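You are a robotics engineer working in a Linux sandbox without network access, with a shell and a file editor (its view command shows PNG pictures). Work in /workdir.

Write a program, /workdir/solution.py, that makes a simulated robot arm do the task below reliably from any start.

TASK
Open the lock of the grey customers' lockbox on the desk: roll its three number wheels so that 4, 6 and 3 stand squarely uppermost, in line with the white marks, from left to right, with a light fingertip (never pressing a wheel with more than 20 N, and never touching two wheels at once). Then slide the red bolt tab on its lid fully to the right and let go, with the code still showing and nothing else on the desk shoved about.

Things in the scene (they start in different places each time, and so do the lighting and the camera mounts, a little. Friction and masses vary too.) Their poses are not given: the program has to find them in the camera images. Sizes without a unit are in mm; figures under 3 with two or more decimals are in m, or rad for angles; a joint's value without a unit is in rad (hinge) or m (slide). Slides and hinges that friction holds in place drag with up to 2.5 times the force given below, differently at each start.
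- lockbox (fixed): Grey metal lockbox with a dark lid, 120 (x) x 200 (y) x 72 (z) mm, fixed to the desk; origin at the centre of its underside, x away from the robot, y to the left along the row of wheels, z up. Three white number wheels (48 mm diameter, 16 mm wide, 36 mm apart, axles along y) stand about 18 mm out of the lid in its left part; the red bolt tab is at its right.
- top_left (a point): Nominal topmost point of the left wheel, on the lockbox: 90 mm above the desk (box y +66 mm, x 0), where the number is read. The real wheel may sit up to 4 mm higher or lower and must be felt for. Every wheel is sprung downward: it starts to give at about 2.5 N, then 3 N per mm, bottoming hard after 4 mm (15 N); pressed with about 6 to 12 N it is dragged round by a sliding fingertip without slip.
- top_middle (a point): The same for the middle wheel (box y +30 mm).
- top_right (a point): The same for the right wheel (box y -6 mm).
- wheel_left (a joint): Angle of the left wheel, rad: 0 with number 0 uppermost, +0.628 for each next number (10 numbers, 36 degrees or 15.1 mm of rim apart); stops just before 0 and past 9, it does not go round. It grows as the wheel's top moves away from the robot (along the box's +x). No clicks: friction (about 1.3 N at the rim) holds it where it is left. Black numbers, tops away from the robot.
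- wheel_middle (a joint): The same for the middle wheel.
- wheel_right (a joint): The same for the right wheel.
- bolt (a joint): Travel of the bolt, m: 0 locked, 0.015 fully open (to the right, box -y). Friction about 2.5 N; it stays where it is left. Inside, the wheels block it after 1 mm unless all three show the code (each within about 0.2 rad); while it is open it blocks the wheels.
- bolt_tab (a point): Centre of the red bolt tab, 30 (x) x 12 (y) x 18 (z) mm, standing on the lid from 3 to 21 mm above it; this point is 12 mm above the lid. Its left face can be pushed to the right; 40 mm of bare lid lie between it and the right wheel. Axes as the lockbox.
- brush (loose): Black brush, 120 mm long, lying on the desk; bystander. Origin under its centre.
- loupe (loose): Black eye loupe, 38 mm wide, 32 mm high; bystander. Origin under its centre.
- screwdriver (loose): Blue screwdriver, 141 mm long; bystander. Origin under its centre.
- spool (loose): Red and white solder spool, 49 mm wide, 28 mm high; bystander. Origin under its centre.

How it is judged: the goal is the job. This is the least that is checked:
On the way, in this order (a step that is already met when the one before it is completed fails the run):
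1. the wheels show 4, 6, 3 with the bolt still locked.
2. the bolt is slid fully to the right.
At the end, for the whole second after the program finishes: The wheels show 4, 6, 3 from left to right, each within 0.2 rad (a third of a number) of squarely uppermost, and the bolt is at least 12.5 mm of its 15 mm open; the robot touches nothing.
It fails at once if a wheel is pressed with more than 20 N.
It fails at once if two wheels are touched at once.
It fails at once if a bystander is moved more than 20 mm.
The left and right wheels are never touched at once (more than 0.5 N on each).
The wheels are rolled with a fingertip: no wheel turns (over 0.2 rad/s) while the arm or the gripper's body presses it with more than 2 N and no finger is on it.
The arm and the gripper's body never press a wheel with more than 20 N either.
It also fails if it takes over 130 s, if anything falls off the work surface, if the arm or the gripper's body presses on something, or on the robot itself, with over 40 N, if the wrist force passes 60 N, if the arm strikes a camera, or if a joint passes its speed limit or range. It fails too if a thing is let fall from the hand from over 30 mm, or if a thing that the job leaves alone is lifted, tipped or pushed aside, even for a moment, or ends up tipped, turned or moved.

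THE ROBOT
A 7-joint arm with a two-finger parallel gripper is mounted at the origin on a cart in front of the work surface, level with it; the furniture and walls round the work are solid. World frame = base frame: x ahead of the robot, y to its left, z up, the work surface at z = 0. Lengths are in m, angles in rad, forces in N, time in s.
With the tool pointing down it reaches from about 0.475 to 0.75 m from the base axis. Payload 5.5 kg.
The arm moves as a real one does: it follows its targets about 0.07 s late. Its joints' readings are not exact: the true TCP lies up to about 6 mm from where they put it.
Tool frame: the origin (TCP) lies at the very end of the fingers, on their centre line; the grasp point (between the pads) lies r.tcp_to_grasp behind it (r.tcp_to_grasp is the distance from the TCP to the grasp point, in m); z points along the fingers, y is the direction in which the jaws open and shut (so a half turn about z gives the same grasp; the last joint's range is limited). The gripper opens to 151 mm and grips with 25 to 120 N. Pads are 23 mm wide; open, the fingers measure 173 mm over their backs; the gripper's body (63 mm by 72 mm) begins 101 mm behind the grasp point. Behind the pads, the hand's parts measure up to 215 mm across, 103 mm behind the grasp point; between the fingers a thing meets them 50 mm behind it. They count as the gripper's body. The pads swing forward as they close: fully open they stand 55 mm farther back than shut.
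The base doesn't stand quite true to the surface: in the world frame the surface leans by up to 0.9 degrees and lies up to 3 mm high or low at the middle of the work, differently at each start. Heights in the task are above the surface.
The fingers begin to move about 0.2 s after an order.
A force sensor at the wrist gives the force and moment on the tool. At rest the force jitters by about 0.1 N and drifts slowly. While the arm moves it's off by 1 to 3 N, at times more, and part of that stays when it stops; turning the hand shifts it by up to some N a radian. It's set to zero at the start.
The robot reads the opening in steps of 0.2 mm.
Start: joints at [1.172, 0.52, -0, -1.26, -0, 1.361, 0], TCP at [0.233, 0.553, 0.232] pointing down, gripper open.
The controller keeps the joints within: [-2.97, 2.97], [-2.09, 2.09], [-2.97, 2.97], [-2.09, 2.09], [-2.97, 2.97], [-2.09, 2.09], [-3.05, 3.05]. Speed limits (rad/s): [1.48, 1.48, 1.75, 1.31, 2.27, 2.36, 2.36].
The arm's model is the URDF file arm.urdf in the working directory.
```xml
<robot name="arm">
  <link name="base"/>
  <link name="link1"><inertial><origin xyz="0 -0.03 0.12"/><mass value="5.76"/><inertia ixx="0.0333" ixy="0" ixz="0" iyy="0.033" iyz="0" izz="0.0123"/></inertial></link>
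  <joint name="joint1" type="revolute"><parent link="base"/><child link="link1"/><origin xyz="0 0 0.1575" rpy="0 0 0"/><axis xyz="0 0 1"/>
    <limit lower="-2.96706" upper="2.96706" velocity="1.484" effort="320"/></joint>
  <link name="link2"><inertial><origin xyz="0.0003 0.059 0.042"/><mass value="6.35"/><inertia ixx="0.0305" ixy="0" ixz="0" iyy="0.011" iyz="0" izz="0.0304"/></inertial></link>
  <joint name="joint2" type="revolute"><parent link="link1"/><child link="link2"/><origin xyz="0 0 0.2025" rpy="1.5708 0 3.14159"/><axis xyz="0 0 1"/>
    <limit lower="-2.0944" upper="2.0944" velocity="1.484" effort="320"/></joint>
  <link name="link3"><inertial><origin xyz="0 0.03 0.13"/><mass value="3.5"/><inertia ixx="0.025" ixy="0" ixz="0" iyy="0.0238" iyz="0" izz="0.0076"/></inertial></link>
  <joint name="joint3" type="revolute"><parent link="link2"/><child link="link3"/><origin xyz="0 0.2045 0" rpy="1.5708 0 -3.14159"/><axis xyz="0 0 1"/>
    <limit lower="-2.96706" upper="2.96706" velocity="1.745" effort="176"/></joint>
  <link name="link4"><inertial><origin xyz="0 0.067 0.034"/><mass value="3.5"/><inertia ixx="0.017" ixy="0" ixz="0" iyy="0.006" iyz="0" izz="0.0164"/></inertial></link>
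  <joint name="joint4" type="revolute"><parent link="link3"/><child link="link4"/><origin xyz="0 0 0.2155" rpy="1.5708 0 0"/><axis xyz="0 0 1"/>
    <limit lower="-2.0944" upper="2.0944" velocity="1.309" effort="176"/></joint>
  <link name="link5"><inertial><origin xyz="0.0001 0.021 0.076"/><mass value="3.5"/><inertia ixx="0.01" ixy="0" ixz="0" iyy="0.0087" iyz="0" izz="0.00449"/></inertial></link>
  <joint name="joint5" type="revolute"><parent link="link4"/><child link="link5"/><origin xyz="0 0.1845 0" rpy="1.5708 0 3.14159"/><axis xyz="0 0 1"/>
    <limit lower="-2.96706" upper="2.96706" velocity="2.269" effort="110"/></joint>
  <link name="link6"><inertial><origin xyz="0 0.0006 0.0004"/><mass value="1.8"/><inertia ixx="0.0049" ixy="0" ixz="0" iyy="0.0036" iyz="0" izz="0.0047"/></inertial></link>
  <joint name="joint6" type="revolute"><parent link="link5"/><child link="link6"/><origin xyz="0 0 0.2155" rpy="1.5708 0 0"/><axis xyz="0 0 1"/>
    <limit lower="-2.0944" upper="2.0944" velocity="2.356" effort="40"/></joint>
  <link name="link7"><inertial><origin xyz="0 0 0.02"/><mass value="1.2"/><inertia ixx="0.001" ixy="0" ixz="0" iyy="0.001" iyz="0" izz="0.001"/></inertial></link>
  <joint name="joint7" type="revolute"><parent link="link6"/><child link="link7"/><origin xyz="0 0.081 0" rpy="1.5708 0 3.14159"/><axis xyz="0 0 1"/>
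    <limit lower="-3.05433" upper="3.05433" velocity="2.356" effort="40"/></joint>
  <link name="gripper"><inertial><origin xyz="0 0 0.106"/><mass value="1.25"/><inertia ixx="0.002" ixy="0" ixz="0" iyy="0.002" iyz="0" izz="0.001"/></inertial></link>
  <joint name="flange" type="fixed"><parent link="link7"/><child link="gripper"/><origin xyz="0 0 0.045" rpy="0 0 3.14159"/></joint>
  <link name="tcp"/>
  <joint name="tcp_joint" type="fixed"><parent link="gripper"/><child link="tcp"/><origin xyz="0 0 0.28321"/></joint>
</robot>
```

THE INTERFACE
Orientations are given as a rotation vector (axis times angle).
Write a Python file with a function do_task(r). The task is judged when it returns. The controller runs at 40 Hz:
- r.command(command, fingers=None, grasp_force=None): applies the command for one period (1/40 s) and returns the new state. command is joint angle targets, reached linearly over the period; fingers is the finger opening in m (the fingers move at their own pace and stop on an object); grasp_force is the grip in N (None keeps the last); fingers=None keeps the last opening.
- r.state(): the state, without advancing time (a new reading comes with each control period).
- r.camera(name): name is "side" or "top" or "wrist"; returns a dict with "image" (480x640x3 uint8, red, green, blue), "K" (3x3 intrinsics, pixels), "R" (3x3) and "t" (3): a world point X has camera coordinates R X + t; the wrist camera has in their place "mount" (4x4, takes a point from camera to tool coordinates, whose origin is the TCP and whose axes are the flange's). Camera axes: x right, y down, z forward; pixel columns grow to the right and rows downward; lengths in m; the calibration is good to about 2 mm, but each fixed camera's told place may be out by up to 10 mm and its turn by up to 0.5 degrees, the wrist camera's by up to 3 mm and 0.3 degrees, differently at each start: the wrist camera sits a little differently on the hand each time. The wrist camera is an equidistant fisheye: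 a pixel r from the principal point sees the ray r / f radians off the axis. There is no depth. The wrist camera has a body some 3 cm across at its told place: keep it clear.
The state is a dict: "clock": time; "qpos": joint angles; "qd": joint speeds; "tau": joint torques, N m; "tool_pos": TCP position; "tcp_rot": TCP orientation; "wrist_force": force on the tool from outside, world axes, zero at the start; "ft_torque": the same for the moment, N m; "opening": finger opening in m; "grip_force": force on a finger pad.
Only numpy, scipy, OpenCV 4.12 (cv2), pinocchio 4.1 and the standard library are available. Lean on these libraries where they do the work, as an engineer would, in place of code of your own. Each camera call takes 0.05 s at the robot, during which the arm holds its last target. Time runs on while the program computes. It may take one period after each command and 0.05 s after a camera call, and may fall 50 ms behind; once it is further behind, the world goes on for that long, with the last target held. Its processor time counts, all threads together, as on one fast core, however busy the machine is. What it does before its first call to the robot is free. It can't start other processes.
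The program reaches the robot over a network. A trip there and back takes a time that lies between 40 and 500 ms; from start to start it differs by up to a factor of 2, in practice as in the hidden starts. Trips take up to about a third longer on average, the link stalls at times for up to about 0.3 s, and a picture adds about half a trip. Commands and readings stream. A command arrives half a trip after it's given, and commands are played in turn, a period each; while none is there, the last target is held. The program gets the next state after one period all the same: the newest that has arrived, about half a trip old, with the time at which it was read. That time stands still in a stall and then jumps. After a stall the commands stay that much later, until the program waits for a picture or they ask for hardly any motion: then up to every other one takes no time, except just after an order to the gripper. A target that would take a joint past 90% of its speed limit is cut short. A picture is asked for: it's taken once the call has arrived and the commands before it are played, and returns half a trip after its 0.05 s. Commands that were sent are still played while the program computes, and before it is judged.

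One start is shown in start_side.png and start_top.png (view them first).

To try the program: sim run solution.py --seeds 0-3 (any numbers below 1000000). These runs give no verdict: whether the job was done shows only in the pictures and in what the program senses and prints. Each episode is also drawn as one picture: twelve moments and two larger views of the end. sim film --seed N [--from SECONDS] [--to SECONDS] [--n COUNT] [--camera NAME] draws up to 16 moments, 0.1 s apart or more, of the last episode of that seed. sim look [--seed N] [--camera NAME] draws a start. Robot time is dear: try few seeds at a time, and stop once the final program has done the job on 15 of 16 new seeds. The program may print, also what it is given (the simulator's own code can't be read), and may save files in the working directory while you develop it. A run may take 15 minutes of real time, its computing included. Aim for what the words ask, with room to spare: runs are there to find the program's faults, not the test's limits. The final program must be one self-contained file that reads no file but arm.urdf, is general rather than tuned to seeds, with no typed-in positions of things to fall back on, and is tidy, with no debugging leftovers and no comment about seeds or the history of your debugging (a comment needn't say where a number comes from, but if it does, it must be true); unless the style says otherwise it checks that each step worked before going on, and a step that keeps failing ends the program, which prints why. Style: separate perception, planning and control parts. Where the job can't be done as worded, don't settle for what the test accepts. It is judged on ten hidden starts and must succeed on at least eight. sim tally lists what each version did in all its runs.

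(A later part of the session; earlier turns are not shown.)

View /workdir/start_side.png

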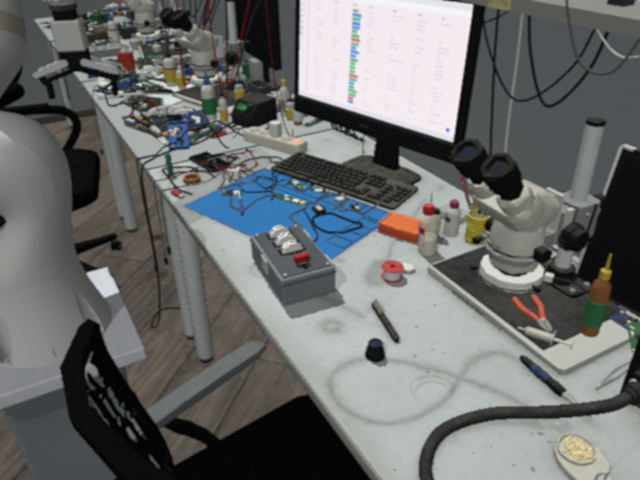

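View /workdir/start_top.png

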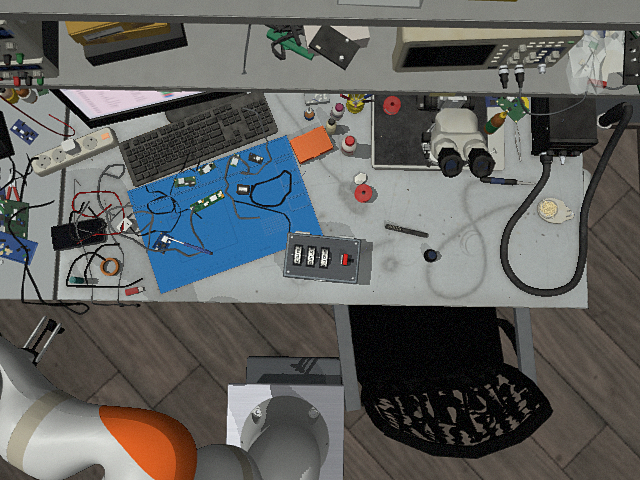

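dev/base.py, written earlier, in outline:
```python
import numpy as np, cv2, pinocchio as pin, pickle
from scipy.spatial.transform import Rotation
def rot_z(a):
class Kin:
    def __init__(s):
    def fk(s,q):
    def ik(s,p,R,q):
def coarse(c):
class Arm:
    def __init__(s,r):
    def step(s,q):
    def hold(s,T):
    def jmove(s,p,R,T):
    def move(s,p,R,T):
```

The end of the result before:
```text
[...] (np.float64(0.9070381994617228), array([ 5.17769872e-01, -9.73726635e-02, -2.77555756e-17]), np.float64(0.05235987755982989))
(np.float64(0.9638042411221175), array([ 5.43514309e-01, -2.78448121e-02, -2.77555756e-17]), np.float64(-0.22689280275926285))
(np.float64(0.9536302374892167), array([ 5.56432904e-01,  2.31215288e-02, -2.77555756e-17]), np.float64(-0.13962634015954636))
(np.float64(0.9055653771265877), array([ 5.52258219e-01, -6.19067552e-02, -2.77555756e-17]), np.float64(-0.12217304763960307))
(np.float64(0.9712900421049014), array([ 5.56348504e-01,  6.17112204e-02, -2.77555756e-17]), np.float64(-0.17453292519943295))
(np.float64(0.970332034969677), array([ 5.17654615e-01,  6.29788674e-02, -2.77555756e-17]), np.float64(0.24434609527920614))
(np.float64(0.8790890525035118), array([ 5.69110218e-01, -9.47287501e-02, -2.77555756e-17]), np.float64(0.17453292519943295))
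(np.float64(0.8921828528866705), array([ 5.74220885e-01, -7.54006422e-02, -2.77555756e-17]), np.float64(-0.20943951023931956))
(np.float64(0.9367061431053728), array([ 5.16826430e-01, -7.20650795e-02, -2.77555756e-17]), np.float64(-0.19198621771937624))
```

```bash
cd /workdir; sim run dev/p1.py --seeds 0-1; ls dev; python3 - <<'E'
import pickle,cv2,glob,numpy as np
f=sorted(glob.glob('dev/p1_*.pkl'))[0]
D=pickle.load(open(f,'rb')); ims=[v['image'][...,::-1] for v in D['V']]+[D['side']['image'][...,::-1]]
ims.append(ims[0]*0)
cv2.imwrite('dev/m.png',np.vstack([np.hstack(ims[i:i+3]) for i in (0,3,6)]))
E
```

View /workdir/dev/m.png

```text
seed 0: stopped at 2.10 s: the arm or the gripper's body pressed on something with over 40 N (arm wrist2 on robot_cart_c1) (2.1 s, 0.05 s of it while the program computed)
  peaks (forces smoothed over 0.04 s; joint_speed as a share of its limit): {'wrist_N': 79.41, 'joint_speed': 0.91}
  printed:
    0.9723156438099102 [ 0.5367 -0.0975 -0.    ] -0.3141592653589793
seed 1: ran (22.37 s)
  peaks (forces smoothed over 0.04 s; joint_speed as a share of its limit): {'wrist_N': 2.45, 'joint_speed': 0.48}
  printed:
    0.929113904251802 [ 0.5185  0.0518 -0.    ] 0.33161255787892263
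    [ 0.1167  0.2624  0.     -1.7652 -0.      1.114  -0.215 ]
    [ 0.1167  0.3297  0.     -1.833  -0.      0.9789 -0.215 ]
    [ 0.149   0.2712  0.     -1.9135 -0.      0.9569 -0.1826]
    [ 0.1456  0.3657  0.     -1.7816 -0.      0.9943 -0.186 ]
    [ 0.1563  0.426   0.     -1.6924 -0.      1.0232 -0.1753]
    [ 0.1659  0.4868  0.     -1.5989 -0.      1.0559 -0.1657]
seed 0 drawn, picture: /workdir/pics/film_3_0.png
seed 1 drawn, picture: /workdir/pics/film_3_1.png
2 run
base.py
m.png
p0.pkl
p0.py
p1.py
p1_518.pkl
p1_body.py
```

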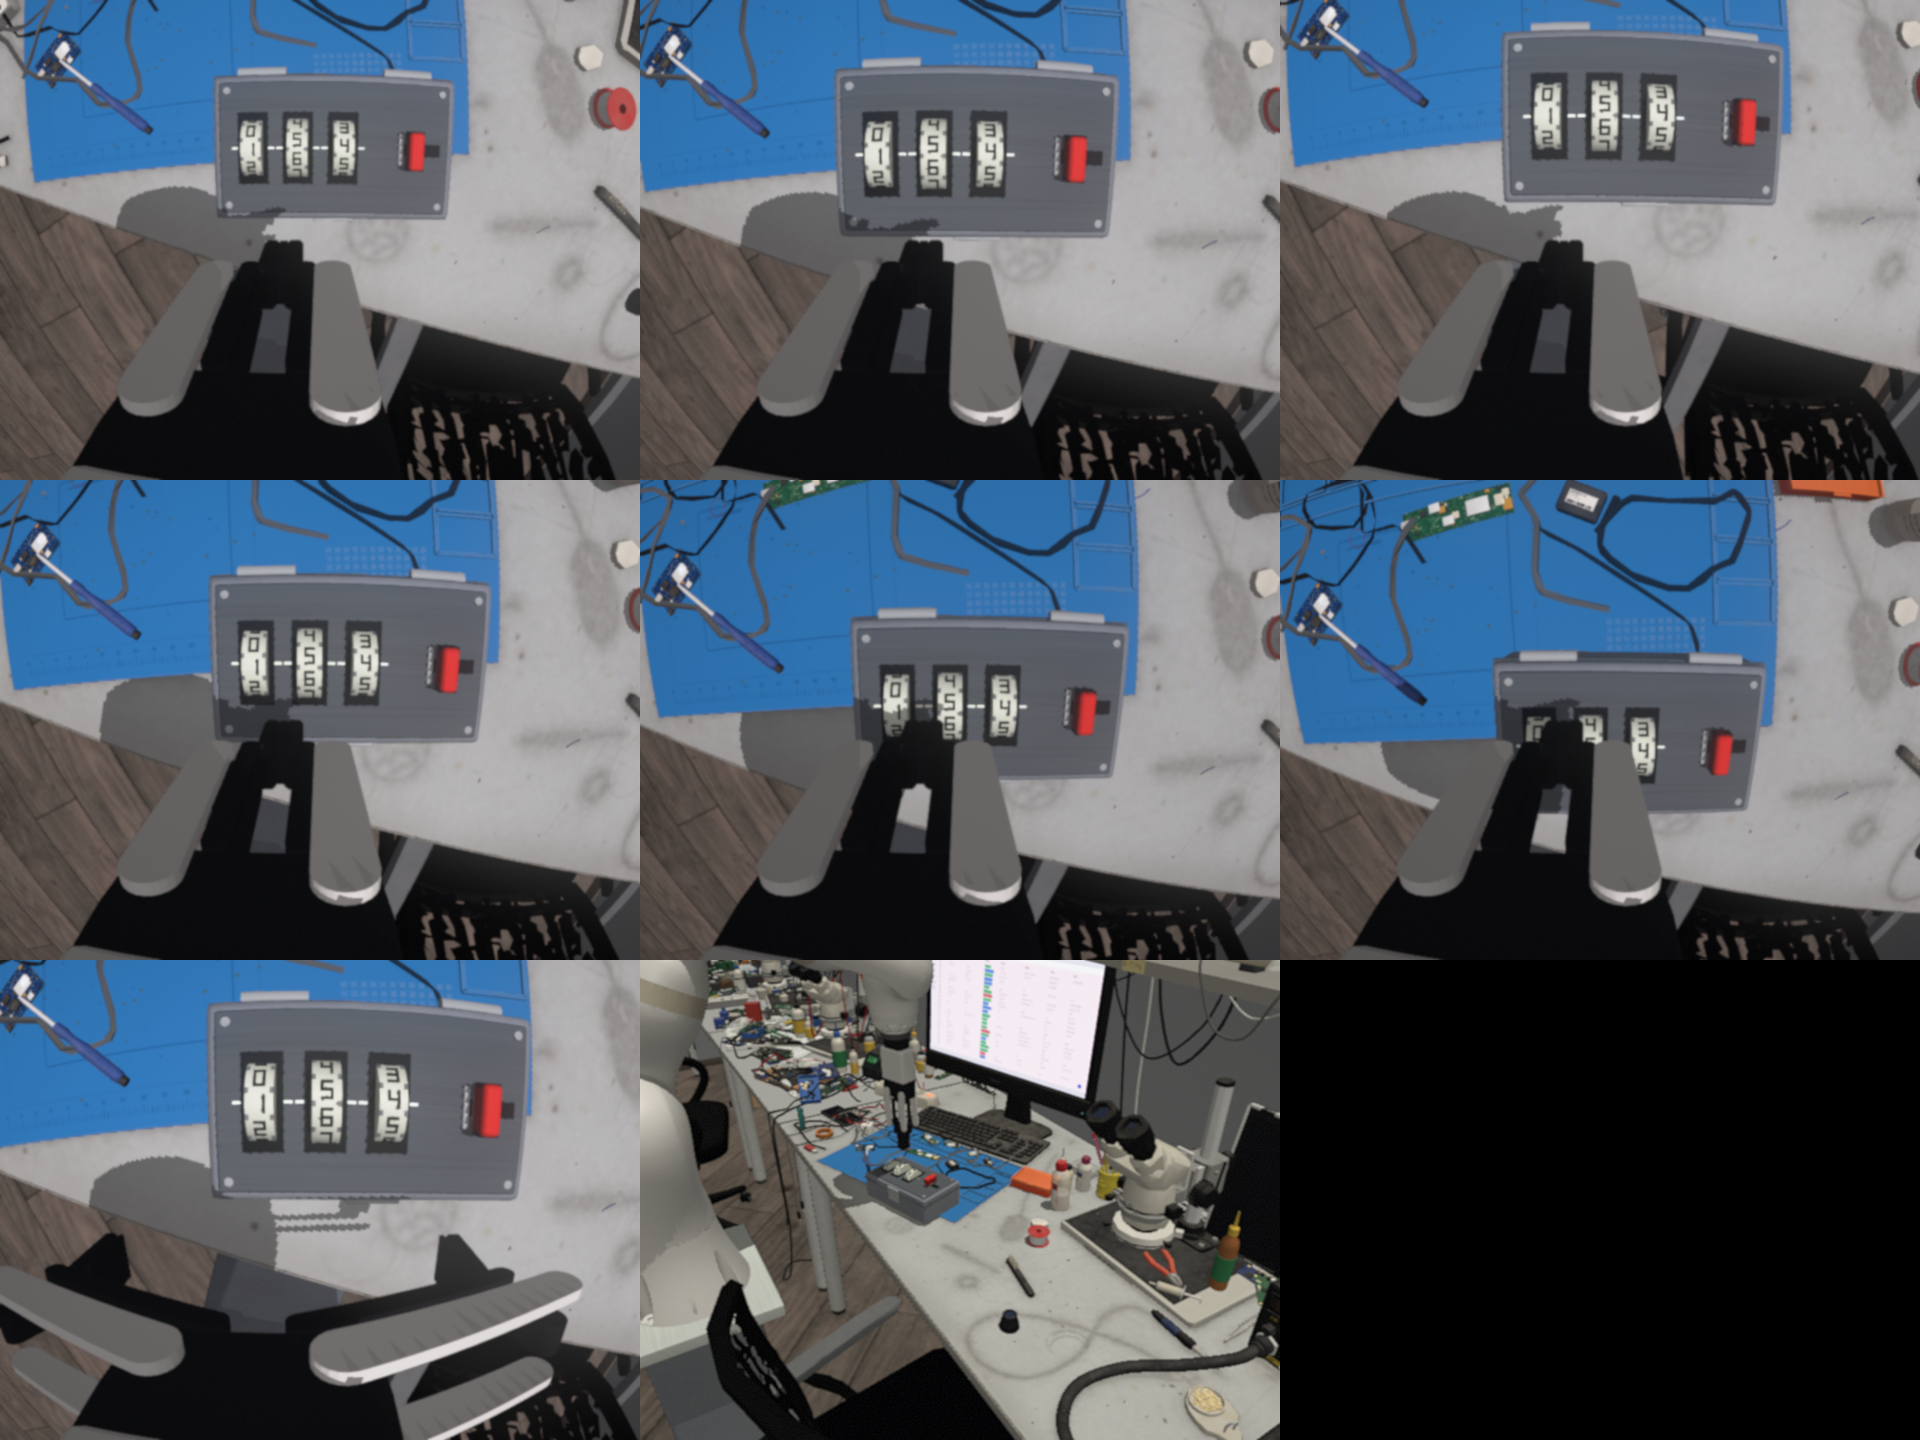

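```bash
cd /workdir; python3 - <<'E'
import sys; sys.path.insert(0,'dev')
from base import *
np.set_printoptions(precision=4,suppress=True)
k=Kin(); Rz=rot_z(-.314); print(k.ik(np.array([.5367,-.0975,0])+Rz@[-.05,.02,.22],Rz@DOWN,np.array([1.172,.52,0,-1.26,0,1.361,0])))
D=pickle.load(open('dev/p1_518.pkl','rb'))
def proj(c,X):
    T=c['T']@c['mount']; P=(X-T[:3,3])@T[:3,:3]; r=np.hypot(P[...,0],P[...,1]); th=np.arctan2(r,P[...,2])
    return (c['K'][:2,2]+c['K'][0,0]*P[...,:2]*(th/r)[...,None]).astype(np.float32)
Rz=rot_z(D['a']); out=[]
for i in (2,6):
    c=D['V'][i]; print(c['T'][:3,3]-c['Tc'][:3,3])
    x,y=np.meshgrid(np.arange(70,-70,-1/6)*1e-3,np.arange(115,-115,-1/6)*1e-3,indexing='ij')
    X=np.stack([x,y,x*0+.072],-1)@Rz.T+D['org']
    out.append(cv2.remap(c['image'],proj(c,X),None,cv2.INTER_CUBIC)[...,::-1])
cv2.imwrite('dev/m.png',np.vstack(out))
L=D['log']; print(L[::12,[0,7,8,9]].T)
E
```

View /workdir/dev/m.png

```text
[  -3.2682  -77.2562    0.     -240.3753  235.6194  -28.518  -112.9099]
[0. 0. 0.]
[-0.  0. -0.]
[[ 0.425   0.7167  1.0333  1.2833  1.625   1.8083  2.225   2.45    2.7917
   3.1167  3.3833  3.6917  4.0167  4.2833  5.1083  5.5167  5.8     6.125
   6.4333  7.4083  7.675   7.975   8.275   8.6083  9.4917  9.8083 10.1083
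  10.375  10.6417 11.6417 11.9583 12.2583 12.525  12.875  13.1667 14.0417
  14.3167 14.6333 14.9417 15.2667 16.2083 17.0917 17.3667 17.7    17.9917
  18.3    18.6    18.8833 19.1833 19.4083 19.7667]
 [-0.0421 -0.0397 -0.9002 -0.6788 -1.8163 -1.6144  1.9091 -1.8213 -3.0222
  -2.9756 -4.0292 -4.0092 -4.3331 -3.8117 -3.8798 -3.909  -3.9861 -3.7721
  -3.3821 -3.9033 -3.932  -3.6804 -3.9582 -3.459  -4.0197 -3.9194 -4.2781
  -4.3976 -4.048  -3.8434 -4.1005 -4.0435 -4.6223 -3.5661 -3.7572 -3.9771
  -4.2367 -4.2002 -4.6916 -3.8981 -4.0593 -4.1019 -3.8126 -3.9404 -4.0319
  -4.0194 -4.2192 -3.3052 -3.7902 -3.5823 -4.3597]
 [ 0.0654 -0.0508 -0.0192  1.153   2.0121  2.156   0.9048 -2.6514 -1.8496
  -2.3818 -2.2337 -0.8934 -0.6993 -0.6969 -1.0993 -1.1468 -0.8847 -0.385
  -0.0912 -0.9257 -0.7763 -0.8295 -0.9329 -0.4869 -0.6799 -0.9151 -0.7864
  -0.9441 -1.5399 -0.8433 -0.8559 -0.667  -1.0834 -0.8425 -0.2195 -0.8636
  -0.9928 -1.139  -1.3401 -0.2086 -1.1407 -1.0956 -1.0971 -0.8839 -0.9021
  -0.9058 -0.8453 -0.9354 -1.2357 -1.6321 -1.7386]
 [-0.1942  0.052   0.4795  0.2309 -1.1893  1.3446 -0.5778  0.5977  1.9155
   0.1799 -0.4229  0.0917 -0.1653 -0.6935  0.0596  0.1366  0.3192  0.4452
  -0.0534  0.209   0.0959  0.0715  0.1094 -0.3728  0.0142  0.0236  0.354
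   0.0812 -0.5085 -0.1488  0.0367  0.0465  0.3113 -0.236   0.5129  0.219
  -0.0579 -0.0743 -0.3085 -0.0276 -0.1781 -0.1358 -0.1779  0.0039  0.0346
  -0.1088 -0.0496  0.6159  0.2344  0.1441 -0.5375]]
```

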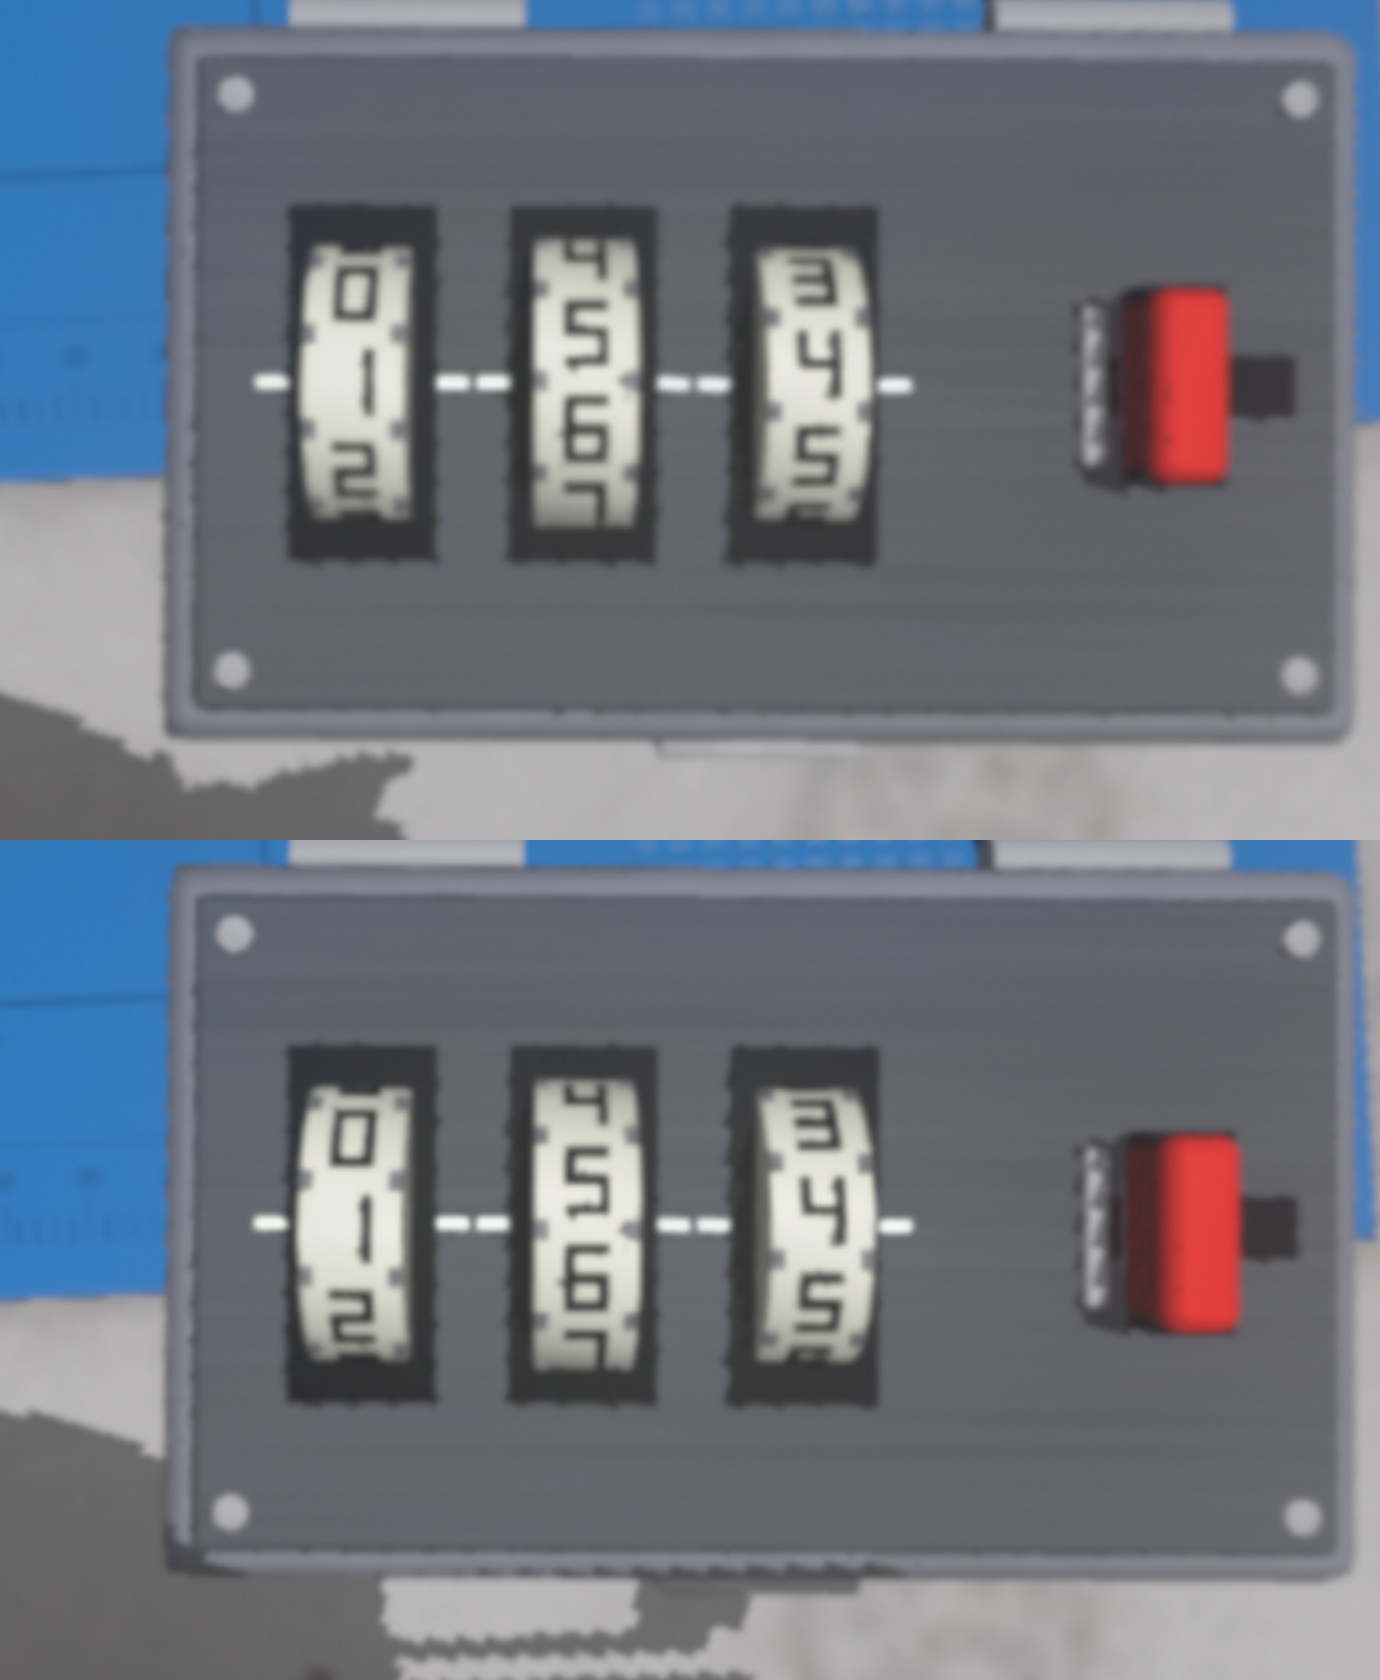

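```bash
cd /workdir; cat > dev/part1.py <<'E'
"""Open the lockbox: dial its code with the shut fingertips, then slide the bolt.

Perception finds the box and reads the wheels, planning lays out fingertip paths in the
box's frame, control plays them on the arm, and the task at the end ties them together.
Units are m, rad, N and s.
"""
from dataclasses import dataclass

import cv2
import numpy as np
import pinocchio as pin
from scipy.optimize import least_squares
from scipy.spatial.transform import Rotation

cv2.setNumThreads(1)

CODE = (4, 6, 3)
WHEEL_NAMES = ("left", "middle", "right")

# The lockbox, in its own frame.
LID_Z = 0.072
WHEEL_Y = (0.066, 0.030, -0.006)
WHEEL_TOP_Z = 0.090
WHEEL_PLAY = 0.004          # how far a wheel may sit above or below WHEEL_TOP_Z
WHEEL_RADIUS = 0.024
WHEEL_PRELOAD = 2.5
WHEEL_STIFFNESS = 3000.0
NUMBER_PITCH = 2 * np.pi / 10
TAB_Y = -0.060              # centre of the tab while locked
TAB_HALF_WIDTH = 0.006
TAB_TOP_Z = 0.093
BOLT_TRAVEL = 0.015
SCREWS = [(x, y, LID_Z + 0.001) for x in (-0.047, 0.047) for y in (-0.087, 0.087)]
MARKS = [(0.0, y, LID_Z) for y in (0.081, 0.048, 0.012, -0.021)]


class StepFailed(Exception):
    """A step of the job could not be done or could not be confirmed."""


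def make_pose(rotvec, position):
    pose = np.eye(4)
    pose[:3, :3] = Rotation.from_rotvec(rotvec).as_matrix()
    pose[:3, 3] = position
    return pose


def transform(pose, points):
    return np.asarray(points) @ pose[:3, :3].T + pose[:3, 3]


# ---------------------------------------------------------------------------- perception

@dataclass
class View:
    """A picture, with the pose of its camera in the world."""
    image: np.ndarray
    K: np.ndarray
    pose: np.ndarray
    fisheye: bool

    def project(self, box, points):
        """Pixels at which points given in the box's frame appear."""
        p = transform(np.linalg.inv(self.pose) @ box, points)
        if self.fisheye:
            radius = np.maximum(np.hypot(p[..., 0], p[..., 1]), 1e-9)
            scale = np.arctan2(radius, p[..., 2]) / radius
        else:
            scale = 1 / p[..., 2]
        return p[..., :2] * scale[..., None] * np.diag(self.K)[:2] + self.K[:2, 2]

    def sample(self, box, grid):
        """Colours seen at a 2-D array of points given in the box's frame."""
        pixels = self.project(box, grid).astype(np.float32)
        return cv2.remap(self.image, pixels, None, cv2.INTER_CUBIC).astype(np.float32)


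def plane_grid(xs, ys, z):
    x, y = np.meshgrid(xs, ys, indexing="ij")
    return np.stack([x, y, np.full_like(x, z)], axis=-1)


def red_mask(image):
    red = image[..., 0].astype(np.float32)
    return (red > 1.8 * image[..., 1:].max(axis=-1)) & (red > 50)


def find_box(view):
    """Rough box pose from overhead: a red spot with three pale wheels on a dark lid beside it."""
    wheels = [(x, y, WHEEL_TOP_Z - 0.004) for y in WHEEL_Y for x in np.linspace(-0.014, 0.014, 5)]
    lid = [(x, y, LID_Z) for y in np.linspace(-0.08, 0.08, 9) for x in (-0.04, 0.04)]
    lid += [(x, y, LID_Z) for y in (0.048, 0.012, -0.025, -0.035) for x in (-0.015, 0.015)]
    pattern = np.r_[np.ones(len(wheels)), np.zeros(len(lid))]
    pattern = (pattern - pattern.mean()) / pattern.std()
    tab = np.array([0.0, TAB_Y, TAB_TOP_Z])
    turns = Rotation.from_euler("z", np.arange(-90, 91)[:, None], degrees=True)
    offsets = (np.array(wheels + lid) - tab) @ turns.as_matrix().transpose(0, 2, 1)

    smooth = View(cv2.GaussianBlur(view.image, (0, 0), 0.7), view.K, view.pose, view.fisheye)
    _, _, stats, centres = cv2.connectedComponentsWithStats(red_mask(view.image).astype(np.uint8))
    best_score, best_box = 0.7, None
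    for area, centre in zip(stats[1:, cv2.CC_STAT_AREA], centres[1:]):
        if not 12 <= area <= 150:
            continue
        eye, ray = view.pose[:3, 3], view.pose[:3, :3] @ np.linalg.solve(view.K, [*centre, 1.0])
        spot = eye + ray * (TAB_TOP_Z - eye[2]) / ray[2]
        grey = smooth.sample(np.eye(4), spot + offsets).mean(axis=-1)
        scores = grey @ pattern / len(pattern) / (grey.std(axis=1) + 1.0)
        i = int(scores.argmax())
        if scores[i] > best_score:
            best_score, best_box = scores[i], make_pose(turns[i].as_rotvec(), spot - turns[i].apply(tab))
    if best_box is None:
        raise StepFailed("the lockbox is not to be seen from overhead")
    return best_box


def find_landmarks(view, box):
    """Pixels of the lid's screws and white marks, searched for round a rough box pose."""
    step, reach, window = 0.0005, 56, 6      # grid spacing; search ranges in grid cells
    xs, ys = np.arange(-0.095, 0.095, step), np.arange(-0.135, 0.135, step)
    # Spots are found in log brightness, where a shadow does not change their contrast.
    level = np.log(view.sample(box, plane_grid(xs, ys, LID_Z)).min(axis=-1) + 8.0)
    spots = cv2.morphologyEx(level, cv2.MORPH_TOPHAT, np.ones((17, 1), np.uint8))
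    screw_map = cv2.GaussianBlur(np.minimum(
        spots, cv2.morphologyEx(level, cv2.MORPH_TOPHAT, np.ones((1, 17), np.uint8))), (0, 0), 3)
    mark_map = cv2.GaussianBlur(spots, (0, 0), sigmaX=3, sigmaY=1.5)
    maps = [screw_map] * len(SCREWS) + [mark_map] * len(MARKS)
    votes = [np.minimum(m, 0.35) for m in (screw_map, mark_map)]
    votes = [votes[0]] * len(SCREWS) + [votes[1]] * len(MARKS)
    model = np.array(SCREWS + MARKS)[:, :2]

    best_score, best_cells = -np.inf, None
    for yaw in np.radians(np.arange(-6, 6.1, 1.0)):
        turn = np.array([[np.cos(yaw), -np.sin(yaw)], [np.sin(yaw), np.cos(yaw)]])
        for scale in (0.96, 0.98, 1.0, 1.02, 1.04):
            cells = np.rint((scale * model @ turn.T - (xs[0], ys[0])) / step).astype(int)
            total = sum(m[i - reach:i + reach + 1, j - reach:j + reach + 1] for m, (i, j) in zip(votes, cells))
            if total.max() > best_score:
                best_score = total.max()
                best_cells = cells + np.unravel_index(total.argmax(), total.shape) - reach

    found, points = [], []
    for k, (spot_map, (i, j)) in enumerate(zip(maps, best_cells)):
        wide = 2 * window if k < len(SCREWS) else 3 * window
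        patch = spot_map[i - 2 * window:i + 2 * window + 1, j - wide:j + wide + 1]
        peak = spot_map[i - window:i + window + 1, j - window:j + window + 1].max()
        if peak < 0.12:
            continue
        weights = np.clip(patch - 0.4 * peak, 0, 0.3 * peak)
        _, labels = cv2.connectedComponents((weights > 0).astype(np.uint8))
        weights = weights * (labels == labels[tuple(np.argwhere(patch == peak)[0])])
        moments = cv2.moments(weights.astype(np.float32))
        found.append(k)
        points.append((xs[i - 2 * window] + step * moments["m01"] / moments["m00"],
                       ys[j - wide] + step * moments["m10"] / moments["m00"], LID_Z))
    if len(found) < 6:
        raise StepFailed("too few of the lid's screws and marks are to be seen")
    return np.array(SCREWS + MARKS)[found], view.project(box, np.array(points))


def refine_box(view, box):
    """Box pose fitted to the lid's landmarks in a wrist picture; it is taken to be nearly level."""
    model, pixels = find_landmarks(view, box)

    def residuals(v):
        misfit = view.project(make_pose(v[:3], v[3:]), model) - pixels
        return np.r_[misfit.ravel(), v[:2] * 20.0]

    start = np.r_[Rotation.from_matrix(box[:3, :3]).as_rotvec(), box[:3, 3]]
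    fit = least_squares(residuals, start, loss="soft_l1", f_scale=0.4, x_scale=[1, 1, 1, 0.1, 0.1, 0.1])
    errors = np.linalg.norm(fit.fun[:-2].reshape(-1, 2), axis=1)
    if np.sum(errors < 1.5) < 6:
        raise StepFailed("the landmarks found do not fit the lid")
    return make_pose(fit.x[:3], fit.x[3:])
E
cat > dev/t1.py <<'E'
import sys,time; sys.path.insert(0,'dev')
from part1 import *
import pickle
np.set_printoptions(precision=4,suppress=True,linewidth=200)
D=pickle.load(open('dev/p1_518.pkl','rb')); c=D['top']
P=np.eye(4);P[:3,:3]=c['R'];P[:3,3]=c['t']
t=time.time();box=find_box(View(c['image'],c['K'],np.linalg.inv(P),False));print(box,time.time()-t)
out=[];obs=[]
for i in (0,1,2,3,6):
    c=D['V'][i];v=View(c['image'],c['K'],c['T']@c['mount'],True)
    t=time.time();b=refine_box(v,box);print(i,Rotation.from_matrix(b[:3,:3]).as_rotvec(),b[:3,3],time.time()-t)
    m,px=find_landmarks(v,b);print((v.project(b,m)-px).T); obs.append((v,px))
    for y in WHEEL_Y:
        s,w=np.meshgrid(np.arange(28,-28,-.125)*1e-3,np.arange(10,-10,-.125)*1e-3,indexing='ij');a=s/.024
        out.append(v.sample(b,np.stack([.024*np.sin(a),y+w,.066+.024*np.cos(a)],-1))[...,::-1])
for k in range(8):
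    f=least_squares(lambda X:np.concatenate([v.project(b,X)-px[k] for v,px in obs]),m[k]);print(f.x*1e3)
cv2.imwrite('dev/m.png',np.vstack([np.hstack(out[:9]),np.hstack(out[6:])]))
E
python3 dev/t1.py
```

View /workdir/dev/m.png

```text
[[ 0.9455 -0.3256  0.      0.5186]
 [ 0.3256  0.9455  0.      0.0521]
 [ 0.      0.      1.     -0.    ]
 [ 0.      0.      0.      1.    ]] 0.03239130973815918
0 [-0.0032  0.0047  0.326 ] [0.5274 0.0413 0.005 ] 0.10576581954956055
[[-0.1121  0.0816  0.0033 -0.071  -0.1222  0.0038 -0.1135  0.3935]
 [ 0.0594  0.0549  0.0695  0.2449 -0.1    -0.1347 -0.1023 -0.0016]]
1 [-0.001   0.0083  0.3258] [0.5274 0.0418 0.0049] 0.07471442222595215
[[-0.0908  1.5399 -0.0475 -0.1149 -0.089  -0.3032 -0.1182  0.446 ]
 [ 0.1606  0.2626  0.1752  0.0726 -0.2009 -0.1402 -0.1134 -0.1497]]
2 [0.0002 0.0064 0.3266] [0.5277 0.0423 0.0047] 0.08756804466247559
[[-0.0575  0.1594  0.0259  0.0654 -0.1292 -0.1197 -0.1566  0.3359]
 [-0.0188  0.028   0.1391  0.042  -0.0569  0.0885 -0.0379 -0.115 ]]
3 [-0.0015  0.0065  0.3267] [0.5276 0.0416 0.005 ] 0.0743570327758789
[[-0.0912  0.2029  0.0159 -0.0227 -0.2075 -0.121  -0.0546  0.4956]
 [ 0.0422  0.1517  0.139   0.2985 -0.1758 -0.1737 -0.129  -0.116 ]]
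6 [0.0008 0.0078 0.3268] [0.5278 0.0424 0.0048] 0.07535052299499512
[[-0.0963  0.1543  0.0689  0.0494 -0.1409 -0.2099 -0.0472  0.2218]
 [ 0.004   0.1594  0.1491  0.1309 -0.1528 -0.0067 -0.1361 -0.1546]]
[-47.8553 -88.1443  71.2918]
[-46.711   86.6065  75.0848]
[ 46.8179 -87.8594  71.8762]
[46.6456 86.4991 74.0498]
[-0.3014 80.3005 73.8707]
[-0.3072 47.5655 73.3185]
[-0.4457 11.6824 71.973 ]
[ -0.4737 -21.0123  72.0434]
[ WARN:0@1.649] global loadsave.cpp:1063 imwrite_ Unsupported depth image for selected encoder is fallbacked to CV_8U.
```

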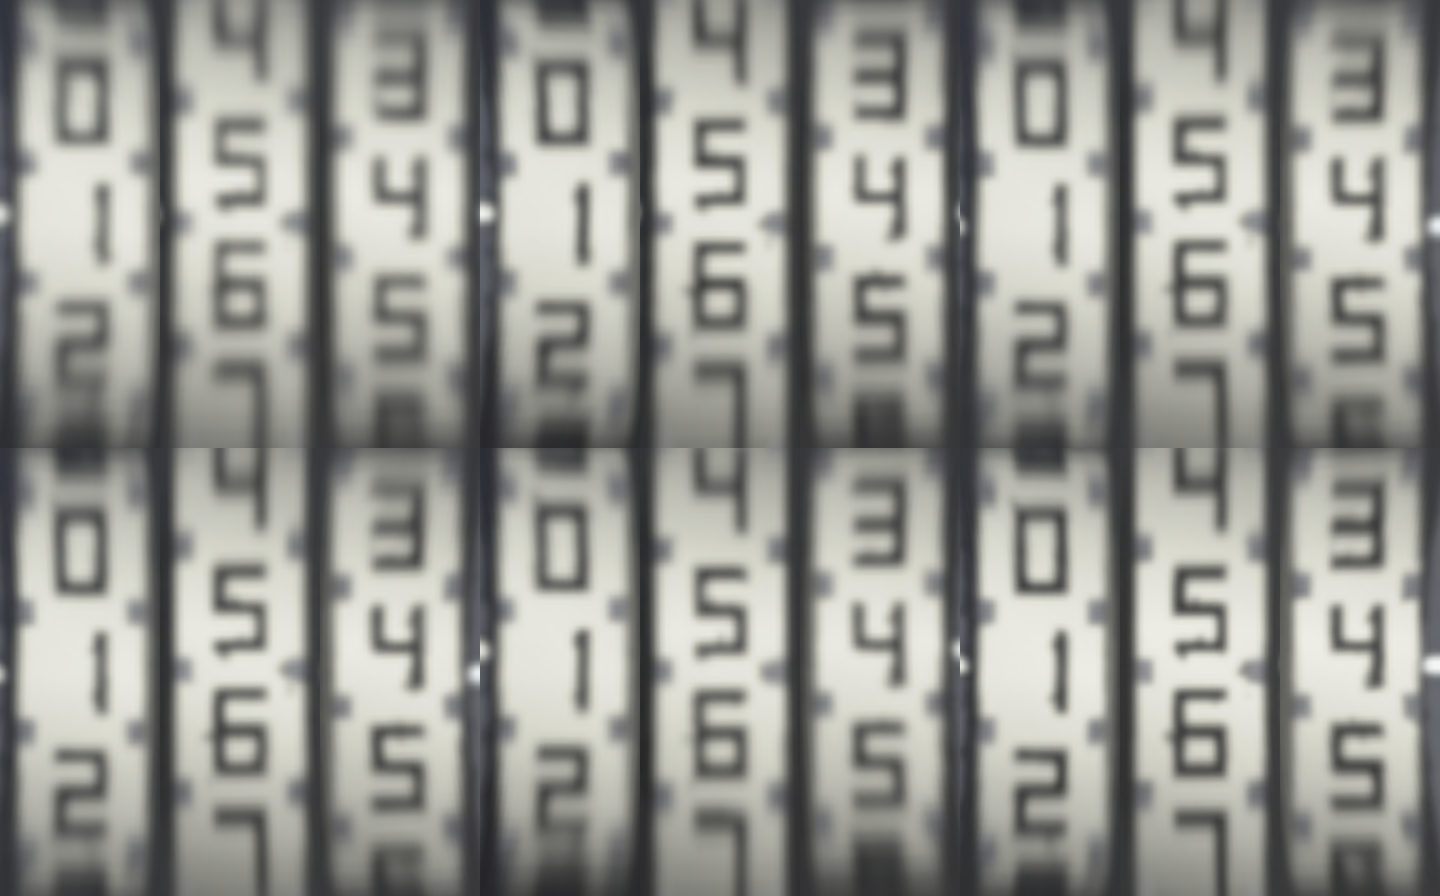

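```bash
cd /workdir; cat > dev/part2.py <<'E'


RIM_STEP = 2 * np.pi * WHEEL_RADIUS / 600       # cell size of the unrolled rim
SEGMENT_ENDS = {"a": ((1, 1), (1, -1)), "b": ((1, -1), (0, -1)), "c": ((0, -1), (-1, -1)),
                "d": ((-1, 1), (-1, -1)), "e": ((0, 1), (-1, 1)), "f": ((1, 1), (0, 1)),
                "g": ((0, 1), (0, -1))}
NUMBER_SEGMENTS = ("abcdef", "bc", "abdeg", "abcdg", "bcfg", "acdfg", "acdefg", "abc", "abcdefg", "abcdfg")


def draw_rim():
    """The ink on an unrolled wheel. Row i is uppermost at wheel angle i * RIM_STEP / WHEEL_RADIUS."""
    half_size, half_stroke = np.array([0.0046, 0.0026]), 0.0007
    rim = plane_grid(-np.arange(600) * RIM_STEP, np.arange(-18, 19) * RIM_STEP, 0.0)[..., :2]
    ink = np.zeros(rim.shape[:2], np.float32)
    for place in range(11):
        local = rim + (place * NUMBER_PITCH * WHEEL_RADIUS, 0.0)
        for segment in NUMBER_SEGMENTS[place % 10]:
            ends = np.array(SEGMENT_ENDS[segment]) * half_size
            outside = np.maximum(ends.min(axis=0) - local, local - ends.max(axis=0)).max(axis=-1)
            ink = np.maximum(ink, np.clip(0.5 + (half_stroke - outside) / RIM_STEP, 0, 1))
    return ink.astype(np.float32)


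RIM_HALF_ARC = 84                               # cells read on each side of a wheel's top
RIM_INK = cv2.GaussianBlur(np.pad(draw_rim(), ((RIM_HALF_ARC, RIM_HALF_ARC), (0, 0)), "wrap"), (0, 0), 2.0)


def read_wheel(view, box, y):
    """Angle of the wheel at box y, by matching its unrolled top against the drawn rim."""
    arc, across = np.meshgrid(np.arange(RIM_HALF_ARC, -RIM_HALF_ARC - 1, -1) * RIM_STEP / WHEEL_RADIUS,
                              np.arange(-24, 25) * RIM_STEP, indexing="ij")
    surface = np.stack([WHEEL_RADIUS * np.sin(arc), y + across,
                        WHEEL_TOP_Z - WHEEL_RADIUS * (1 - np.cos(arc))], axis=-1)
    grey = view.sample(box, surface).mean(axis=-1)
    paper = cv2.morphologyEx(grey, cv2.MORPH_CLOSE, cv2.getStructuringElement(cv2.MORPH_ELLIPSE, (17, 17)))
    ink = 1 - (grey + 1) / (paper + 1)
    width = RIM_INK.shape[1]
    scores = np.max([cv2.matchTemplate(RIM_INK, ink[:, j:j + width], cv2.TM_CCOEFF_NORMED)[:, 0]
                     for j in range(ink.shape[1] - width + 1)], axis=0)
    angles = np.arange(len(scores)) * RIM_STEP / WHEEL_RADIUS
    best = int(scores.argmax())
    rival = scores[np.cos(angles - angles[best]) < np.cos(NUMBER_PITCH / 2)].max()
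    if scores[best] < 0.55 or scores[best] - rival < 0.06:
        raise StepFailed(f"a wheel cannot be read (match {scores[best]:.2f}, next best {rival:.2f})")
    return (angles[best] + NUMBER_PITCH / 2) % (2 * np.pi) - NUMBER_PITCH / 2


def read_bolt(view, box):
    """Travel of the bolt, from the right edge of the tab's top. The camera must be left of the tab."""
    ys = np.arange(TAB_Y - 0.030, TAB_Y + 0.012, 0.0001)
    colour = view.sample(box, plane_grid(np.linspace(-0.010, 0.010, 21), ys, TAB_TOP_Z)).mean(axis=0)
    if not red_mask(colour).any():
        raise StepFailed("the bolt tab is not to be seen")
    redness = colour[:, 0] - colour[:, 1:].mean(axis=1)
    return TAB_Y - TAB_HALF_WIDTH - ys[np.argmax(redness > 0.45 * redness.max())]


@dataclass
class Reading:
    box: np.ndarray
    angles: np.ndarray
    bolt: float


def read_lock(view, box):
    box = refine_box(view, box)
    return Reading(box, np.array([read_wheel(view, box, y) for y in WHEEL_Y]), read_bolt(view, box))


# ------------------------------------------------------------------------------ planning
# Fingertip positions are in the box's frame. The hand points down, jaws along the row of
# wheels and camera on the far side.

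PERIOD = 1 / 40
HAND_IN_BOX = np.diag([1.0, -1.0, -1.0])
TIP_HALF_WIDTH = 0.011
AIM_ERROR = 0.005           # allowance for where the wrist camera puts things relative to the tip
TRAVEL_Z = 0.112
SURVEY_POINT = (-0.050, 0.020, 0.190)
READING_POINT = (-0.065, 0.035, TRAVEL_Z)       # puts the camera nearly straight over the wheels
PRESS_FORCE = 9.0
LONGEST_STROKE = 0.020
STROKE_LIFT = 0.0055


def ease(steps):
    """Minimum-jerk progress from just after 0 to 1."""
    u = np.arange(1, steps + 1) / steps
    return (u ** 3 * (10 - 15 * u + 6 * u ** 2))[:, None]


def line(start, end, acceleration):
    """Straight path from rest to rest with the given peak acceleration, a point per period."""
    start, end = np.asarray(start), np.asarray(end)
    duration = max(np.sqrt(5.8 * np.linalg.norm(end - start) / acceleration), 0.2)
    return start + ease(int(np.ceil(duration / PERIOD))) * (end - start)


def plan_strokes(turn):
    """Start and end x of equal strokes, centred on a wheel's top, that roll it through an angle."""
    rim = turn * WHEEL_RADIUS
    count = int(np.ceil(abs(rim) / LONGEST_STROKE))
    return [(-rim / count / 2, rim / count / 2)] * count


class Kinematics:
    FREE_JOINTS = [0, 1, 3, 4, 5, 6]        # joint 3 is left alone, which keeps the elbow up

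    def __init__(self):
        self.model = pin.buildModelFromUrdf("arm.urdf")
        self.data = self.model.createData()
        self.tcp = self.model.getFrameId("tcp")

    def forward(self, q):
        pin.framesForwardKinematics(self.model, self.data, q)
        return self.data.oMf[self.tcp].homogeneous.copy()

    def inverse(self, position, rotation, q):
        """Joint angles for a tool pose, found by small steps from q."""
        q = q.copy()
        for _ in range(100):
            pose = self.forward(q)
            error = np.r_[position - pose[:3, 3], pin.log3(rotation @ pose[:3, :3].T)]
            if np.abs(error).max() < 1e-6:
                if np.all(np.abs(q) < self.model.upperPositionLimit - 0.03):
                    return q
                break
            jacobian = pin.computeFrameJacobian(self.model, self.data, q, self.tcp, pin.LOCAL_WORLD_ALIGNED)
            change = np.linalg.lstsq(jacobian[:, self.FREE_JOINTS], error, rcond=1e-4)[0]
            q[self.FREE_JOINTS] += change * min(1.0, 0.1 / np.abs(change).max())
        raise StepFailed(f"the arm cannot reach {np.round(position, 3)}")


# ------------------------------------------------------------------------------- control

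class Arm:
    """Moves the shut fingertips, and reports their place and load, in the box's frame."""

    def __init__(self, robot, kinematics):
        self.robot = robot
        self.kinematics = kinematics
        self.state = robot.state()
        self.q = np.array(self.state["qpos"])
        self.box = np.eye(4)
        self.force_offset = np.zeros(3)

    @property
    def target(self):
        return transform(np.linalg.inv(self.box), self.kinematics.forward(self.q)[:3, 3])

    @property
    def tip(self):
        return transform(np.linalg.inv(self.box), self.state["tool_pos"])

    @property
    def force(self):
        return (self.state["wrist_force"] - self.force_offset) @ self.box[:3, :3]

    def send(self, q):
        self.q = q
        self.state = self.robot.command(q, fingers=0.0, grasp_force=60.0)

    def joints_for(self, point):
        return self.kinematics.inverse(transform(self.box, point), self.box[:3, :3] @ HAND_IN_BOX, self.q)

    def hold(self, duration):
        for _ in range(round(duration / PERIOD)):
            self.send(self.q)

    def swing_to(self, point):
        """Long move through free space, straight in joint space at half the speed limits."""
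        start, change = self.q, self.joints_for(point) - self.q
        duration = max(1.875 * np.max(np.abs(change) / (0.5 * self.kinematics.model.velocityLimit)), 1.5)
        for q in start + ease(int(duration / PERIOD)) * change:
            self.send(q)

    def move_to(self, point, acceleration=0.6):
        for waypoint in line(self.target, point, acceleration):
            self.send(self.joints_for(waypoint))

    def rise(self):
        x, y, z = self.target
        if z < TRAVEL_Z - 0.002:
            self.move_to((x, y, TRAVEL_Z))

    def travel_to(self, point):
        """Go up, across above the wheels and the tab, and down to a point."""
        self.rise()
        self.move_to((point[0], point[1], max(point[2], TRAVEL_Z)))
        if point[2] < TRAVEL_Z:
            self.move_to(point)

    def settled_force(self):
        """Mean force once the readings, which come late, show the arm at rest at its target."""
        samples = {}
        for _ in range(round(4.0 / PERIOD)):
            self.send(self.q)
            if np.linalg.norm(self.tip - self.target) < 0.001 and np.abs(self.state["qd"]).max() < 0.008:
                samples[self.state["clock"]] = self.force
            if len(samples) >= 5:
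                return np.mean(list(samples.values()), axis=0)
        raise StepFailed("the arm does not come to rest at its target")

    def tare(self):
        self.force_offset = self.force_offset + self.box[:3, :3] @ self.settled_force()

    def creep(self, direction, distance, speed, lead, stop_force):
        """Advance until resisted with stop_force; returns False if the distance runs out first.

        The target is never more than lead(force) ahead of the last position that was read,
        which bounds the force whatever the delay of the link.
        """
        start, direction = self.target, np.asarray(direction, float)
        advance, resisted = 0.0, set()
        for _ in range(round(25.0 / PERIOD)):
            reached, load = (self.tip - start) @ direction, -self.force @ direction
            resisted = resisted | {self.state["clock"]} if load > stop_force else set()
            if len(resisted) >= 3:
                return True
            if reached > distance - 0.0003:
                return False
            if not resisted:
                advance = max(advance, min(advance + speed * PERIOD, reached + lead(load), distance))
            self.send(self.joints_for(start + advance * direction))
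        raise StepFailed("the fingertip makes no headway")

    def fixed_view(self, name):
        shot = self.robot.camera(name)
        pose = np.linalg.inv(make_pose(Rotation.from_matrix(shot["R"]).as_rotvec(), shot["t"]))
        return View(shot["image"], shot["K"], pose, fisheye=False)

    def wrist_view(self):
        self.hold(0.25)
        shot = self.robot.camera("wrist")
        return View(shot["image"], shot["K"], self.kinematics.forward(self.q) @ shot["mount"], fisheye=True)


def spring_travel(force):
    """How far a wheel has sunk under a force."""
    return max(force - WHEEL_PRELOAD, 0.0) / WHEEL_STIFFNESS


def feel_wheel(arm, y):
    """Press on the top of a wheel; returns the tip height that gives PRESS_FORCE."""
    margin = WHEEL_PLAY + AIM_ERROR
    arm.travel_to((0.0, y, WHEEL_TOP_Z + margin))
    arm.tare()
    if not arm.creep((0, 0, -1), 2 * margin + 0.003, 0.010,
                     lambda load: spring_travel(PRESS_FORCE + 1.0) - spring_travel(load), 5.0):
        raise StepFailed("no wheel was felt under the fingertip")
    load = arm.settled_force()[2]
    if load < WHEEL_PRELOAD + 1.0:
        raise StepFailed("the touch on a wheel was not confirmed")
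    return arm.target[2] + spring_travel(load) - spring_travel(PRESS_FORCE)


def roll_wheel(arm, y, press_z, turn):
    """Roll a wheel through an angle. The tip starts and ends just above it."""
    clear_z = press_z + STROKE_LIFT
    for start, end in plan_strokes(turn):
        arm.move_to((start, y, clear_z))
        arm.move_to((start, y, press_z), 0.25)
        arm.move_to((end, y, press_z), 0.25)
        arm.move_to((end, y, clear_z), 0.4)


def push_bolt(arm):
    """Push the tab's left face to the right until the bolt stops, then back away from it."""
    gap = AIM_ERROR + 0.001
    start = (0.0, TAB_Y + TAB_HALF_WIDTH + TIP_HALF_WIDTH + gap, LID_Z + 0.011)
    arm.travel_to(start)
    arm.tare()
    arm.creep((0, -1, 0), gap + BOLT_TRAVEL + AIM_ERROR, 0.010, lambda load: 0.0008, 11.0)
    arm.move_to(arm.target + (0.0, 0.006, 0.0))


# ---------------------------------------------------------------------------------- task

ANGLE_TOLERANCE = 0.06
BOLT_OPEN = 0.0138
CODE_ANGLES = np.array(CODE) * NUMBER_PITCH


def inspect(arm, point=READING_POINT):
    """Read the lock with the wrist camera, shifting the hand a little if the picture is unclear."""
    for shift in ((0, 0, 0), (0, -0.025, 0.005), (0.015, 0.025, 0.005)):
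        arm.travel_to(np.add(point, shift))
        try:
            reading = read_lock(arm.wrist_view(), arm.box)
        except StepFailed as failure:
            reason = failure
        else:
            numbers = np.round(reading.angles / NUMBER_PITCH, 2)
            print(f"{arm.state['clock']:5.1f} s: wheels {numbers}, bolt {1000 * reading.bolt:.1f} mm")
            return reading
    raise reason


def locate_lock(arm):
    arm.box = find_box(arm.fixed_view("top"))
    arm.swing_to(SURVEY_POINT)
    arm.box = refine_box(arm.wrist_view(), arm.box)
    reading = inspect(arm)
    arm.box = reading.box
    if arm.state["opening"] > 0.002:
        raise StepFailed("the fingers did not shut")
    return reading


def dial_code(arm, reading):
    press_heights = {}
    for _ in range(5):
        turns = CODE_ANGLES - reading.angles
        for y, turn in zip(WHEEL_Y, turns):
            if abs(turn) <= ANGLE_TOLERANCE:
                continue
            if y in press_heights:
                arm.travel_to((0.0, y, press_heights[y] + STROKE_LIFT))
            else:
                press_heights[y] = feel_wheel(arm, y)
                arm.move_to((0.0, y, press_heights[y] + STROKE_LIFT))
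            roll_wheel(arm, y, press_heights[y], turn)
        reading = inspect(arm)
        if np.abs(CODE_ANGLES - reading.angles).max() <= ANGLE_TOLERANCE:
            return
    raise StepFailed("the wheels would not come to the code")


def open_bolt(arm):
    for _ in range(2):
        push_bolt(arm)
        reading = inspect(arm)
        if reading.bolt >= BOLT_OPEN:
            return
    raise StepFailed("the bolt would not open")


def do_task(r):
    kinematics = Kinematics()
    arm = Arm(r, kinematics)
    try:
        dial_code(arm, locate_lock(arm))
        open_bolt(arm)
        print("The lock is open.")
    except StepFailed as failure:
        print(f"Giving up: {failure}.")
        arm.rise()
E
cat dev/part1.py dev/part2.py > solution.py
cat > dev/wrap.py <<'E'

# ---- dev logging wrapper
import pickle as _pk
_task=do_task; _LOG=[]; _VIEWS=[]; _EV=[]
_send=Arm.send
def _s(self,q):
    _send(self,q); _LOG.append(np.r_[self.state['clock'],self.target,self.tip,self.force,self.state['opening'],np.abs(self.state['qd']).max(),self.state['ft_torque']@self.box[:3,:3]])
Arm.send=_s
_wv=Arm.wrist_view
def _w(self):
    v=_wv(self); _VIEWS.append((dict(v.__dict__),self.box.copy(),len(_LOG))); return v
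Arm.wrist_view=_w
def do_task(r):
    try: _task(r)
    finally:
        name='/workdir/dev/log_%d_%d.pkl'%tuple(np.round(_VIEWS[0][1][:2,3]*1e4))
        print(name); _pk.dump(dict(log=np.array(_LOG),views=_VIEWS),open(name,'wb'))
E
cat > dev/t2.py <<'E'
import sys,time; sys.path.insert(0,'.')
from solution import *
import pickle
np.set_printoptions(precision=4,suppress=True,linewidth=200)
D=pickle.load(open('dev/p1_518.pkl','rb')); box=make_pose([0,0,D['a']],D['org'])
for i in (0,1,2,3,6):
    c=D['V'][i];v=View(c['image'],c['K'],c['T']@c['mount'],True)
    t=time.time();r=read_lock(v,box);print(r.angles/NUMBER_PITCH,r.bolt,time.time()-t)
k=Kinematics();q0=np.array([1.172,.52,0,-1.26,0,1.361,0]);Q=[];zmin=[]
for x in (.49,.6):
  for y in (-.15,0,.12):
    for a in (-.5,0,.5):
        b=make_pose([0,0,a],[x,y,0]);R=b[:3,:3]@HAND_IN_BOX
        q=k.inverse(transform(b,SURVEY_POINT),R,q0);Q.append(q);Q.append(k.inverse(transform(b,READING_POINT),R,q))
        zmin.append(min(k.forward(q0+u*(q-q0))[2,3] for u in np.linspace(0,1,20)))
print(np.min(Q,0),np.max(Q,0),min(zmin))
E
python3 dev/t2.py
```

```text
[1.     5.5    4.2167] 0.0013999999999993462 0.14673256874084473
[1.     5.5    4.2333] 0.0011999999999993405 0.11213374137878418
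[1.     5.5167 4.2167] 0.0009999999999993348 0.11404919624328613
[1.0333 5.5    4.2333] 0.0010999999999993376 0.11217617988586426
[1.     5.5167 4.2167] 0.0008999999999993319 0.10885810852050781
[-0.3469  0.1827  0.     -1.9914 -0.      0.907  -0.8469] [ 0.3843  0.5936  0.     -1.3702 -0.      1.2519  0.8843] 0.18999960485041473
```

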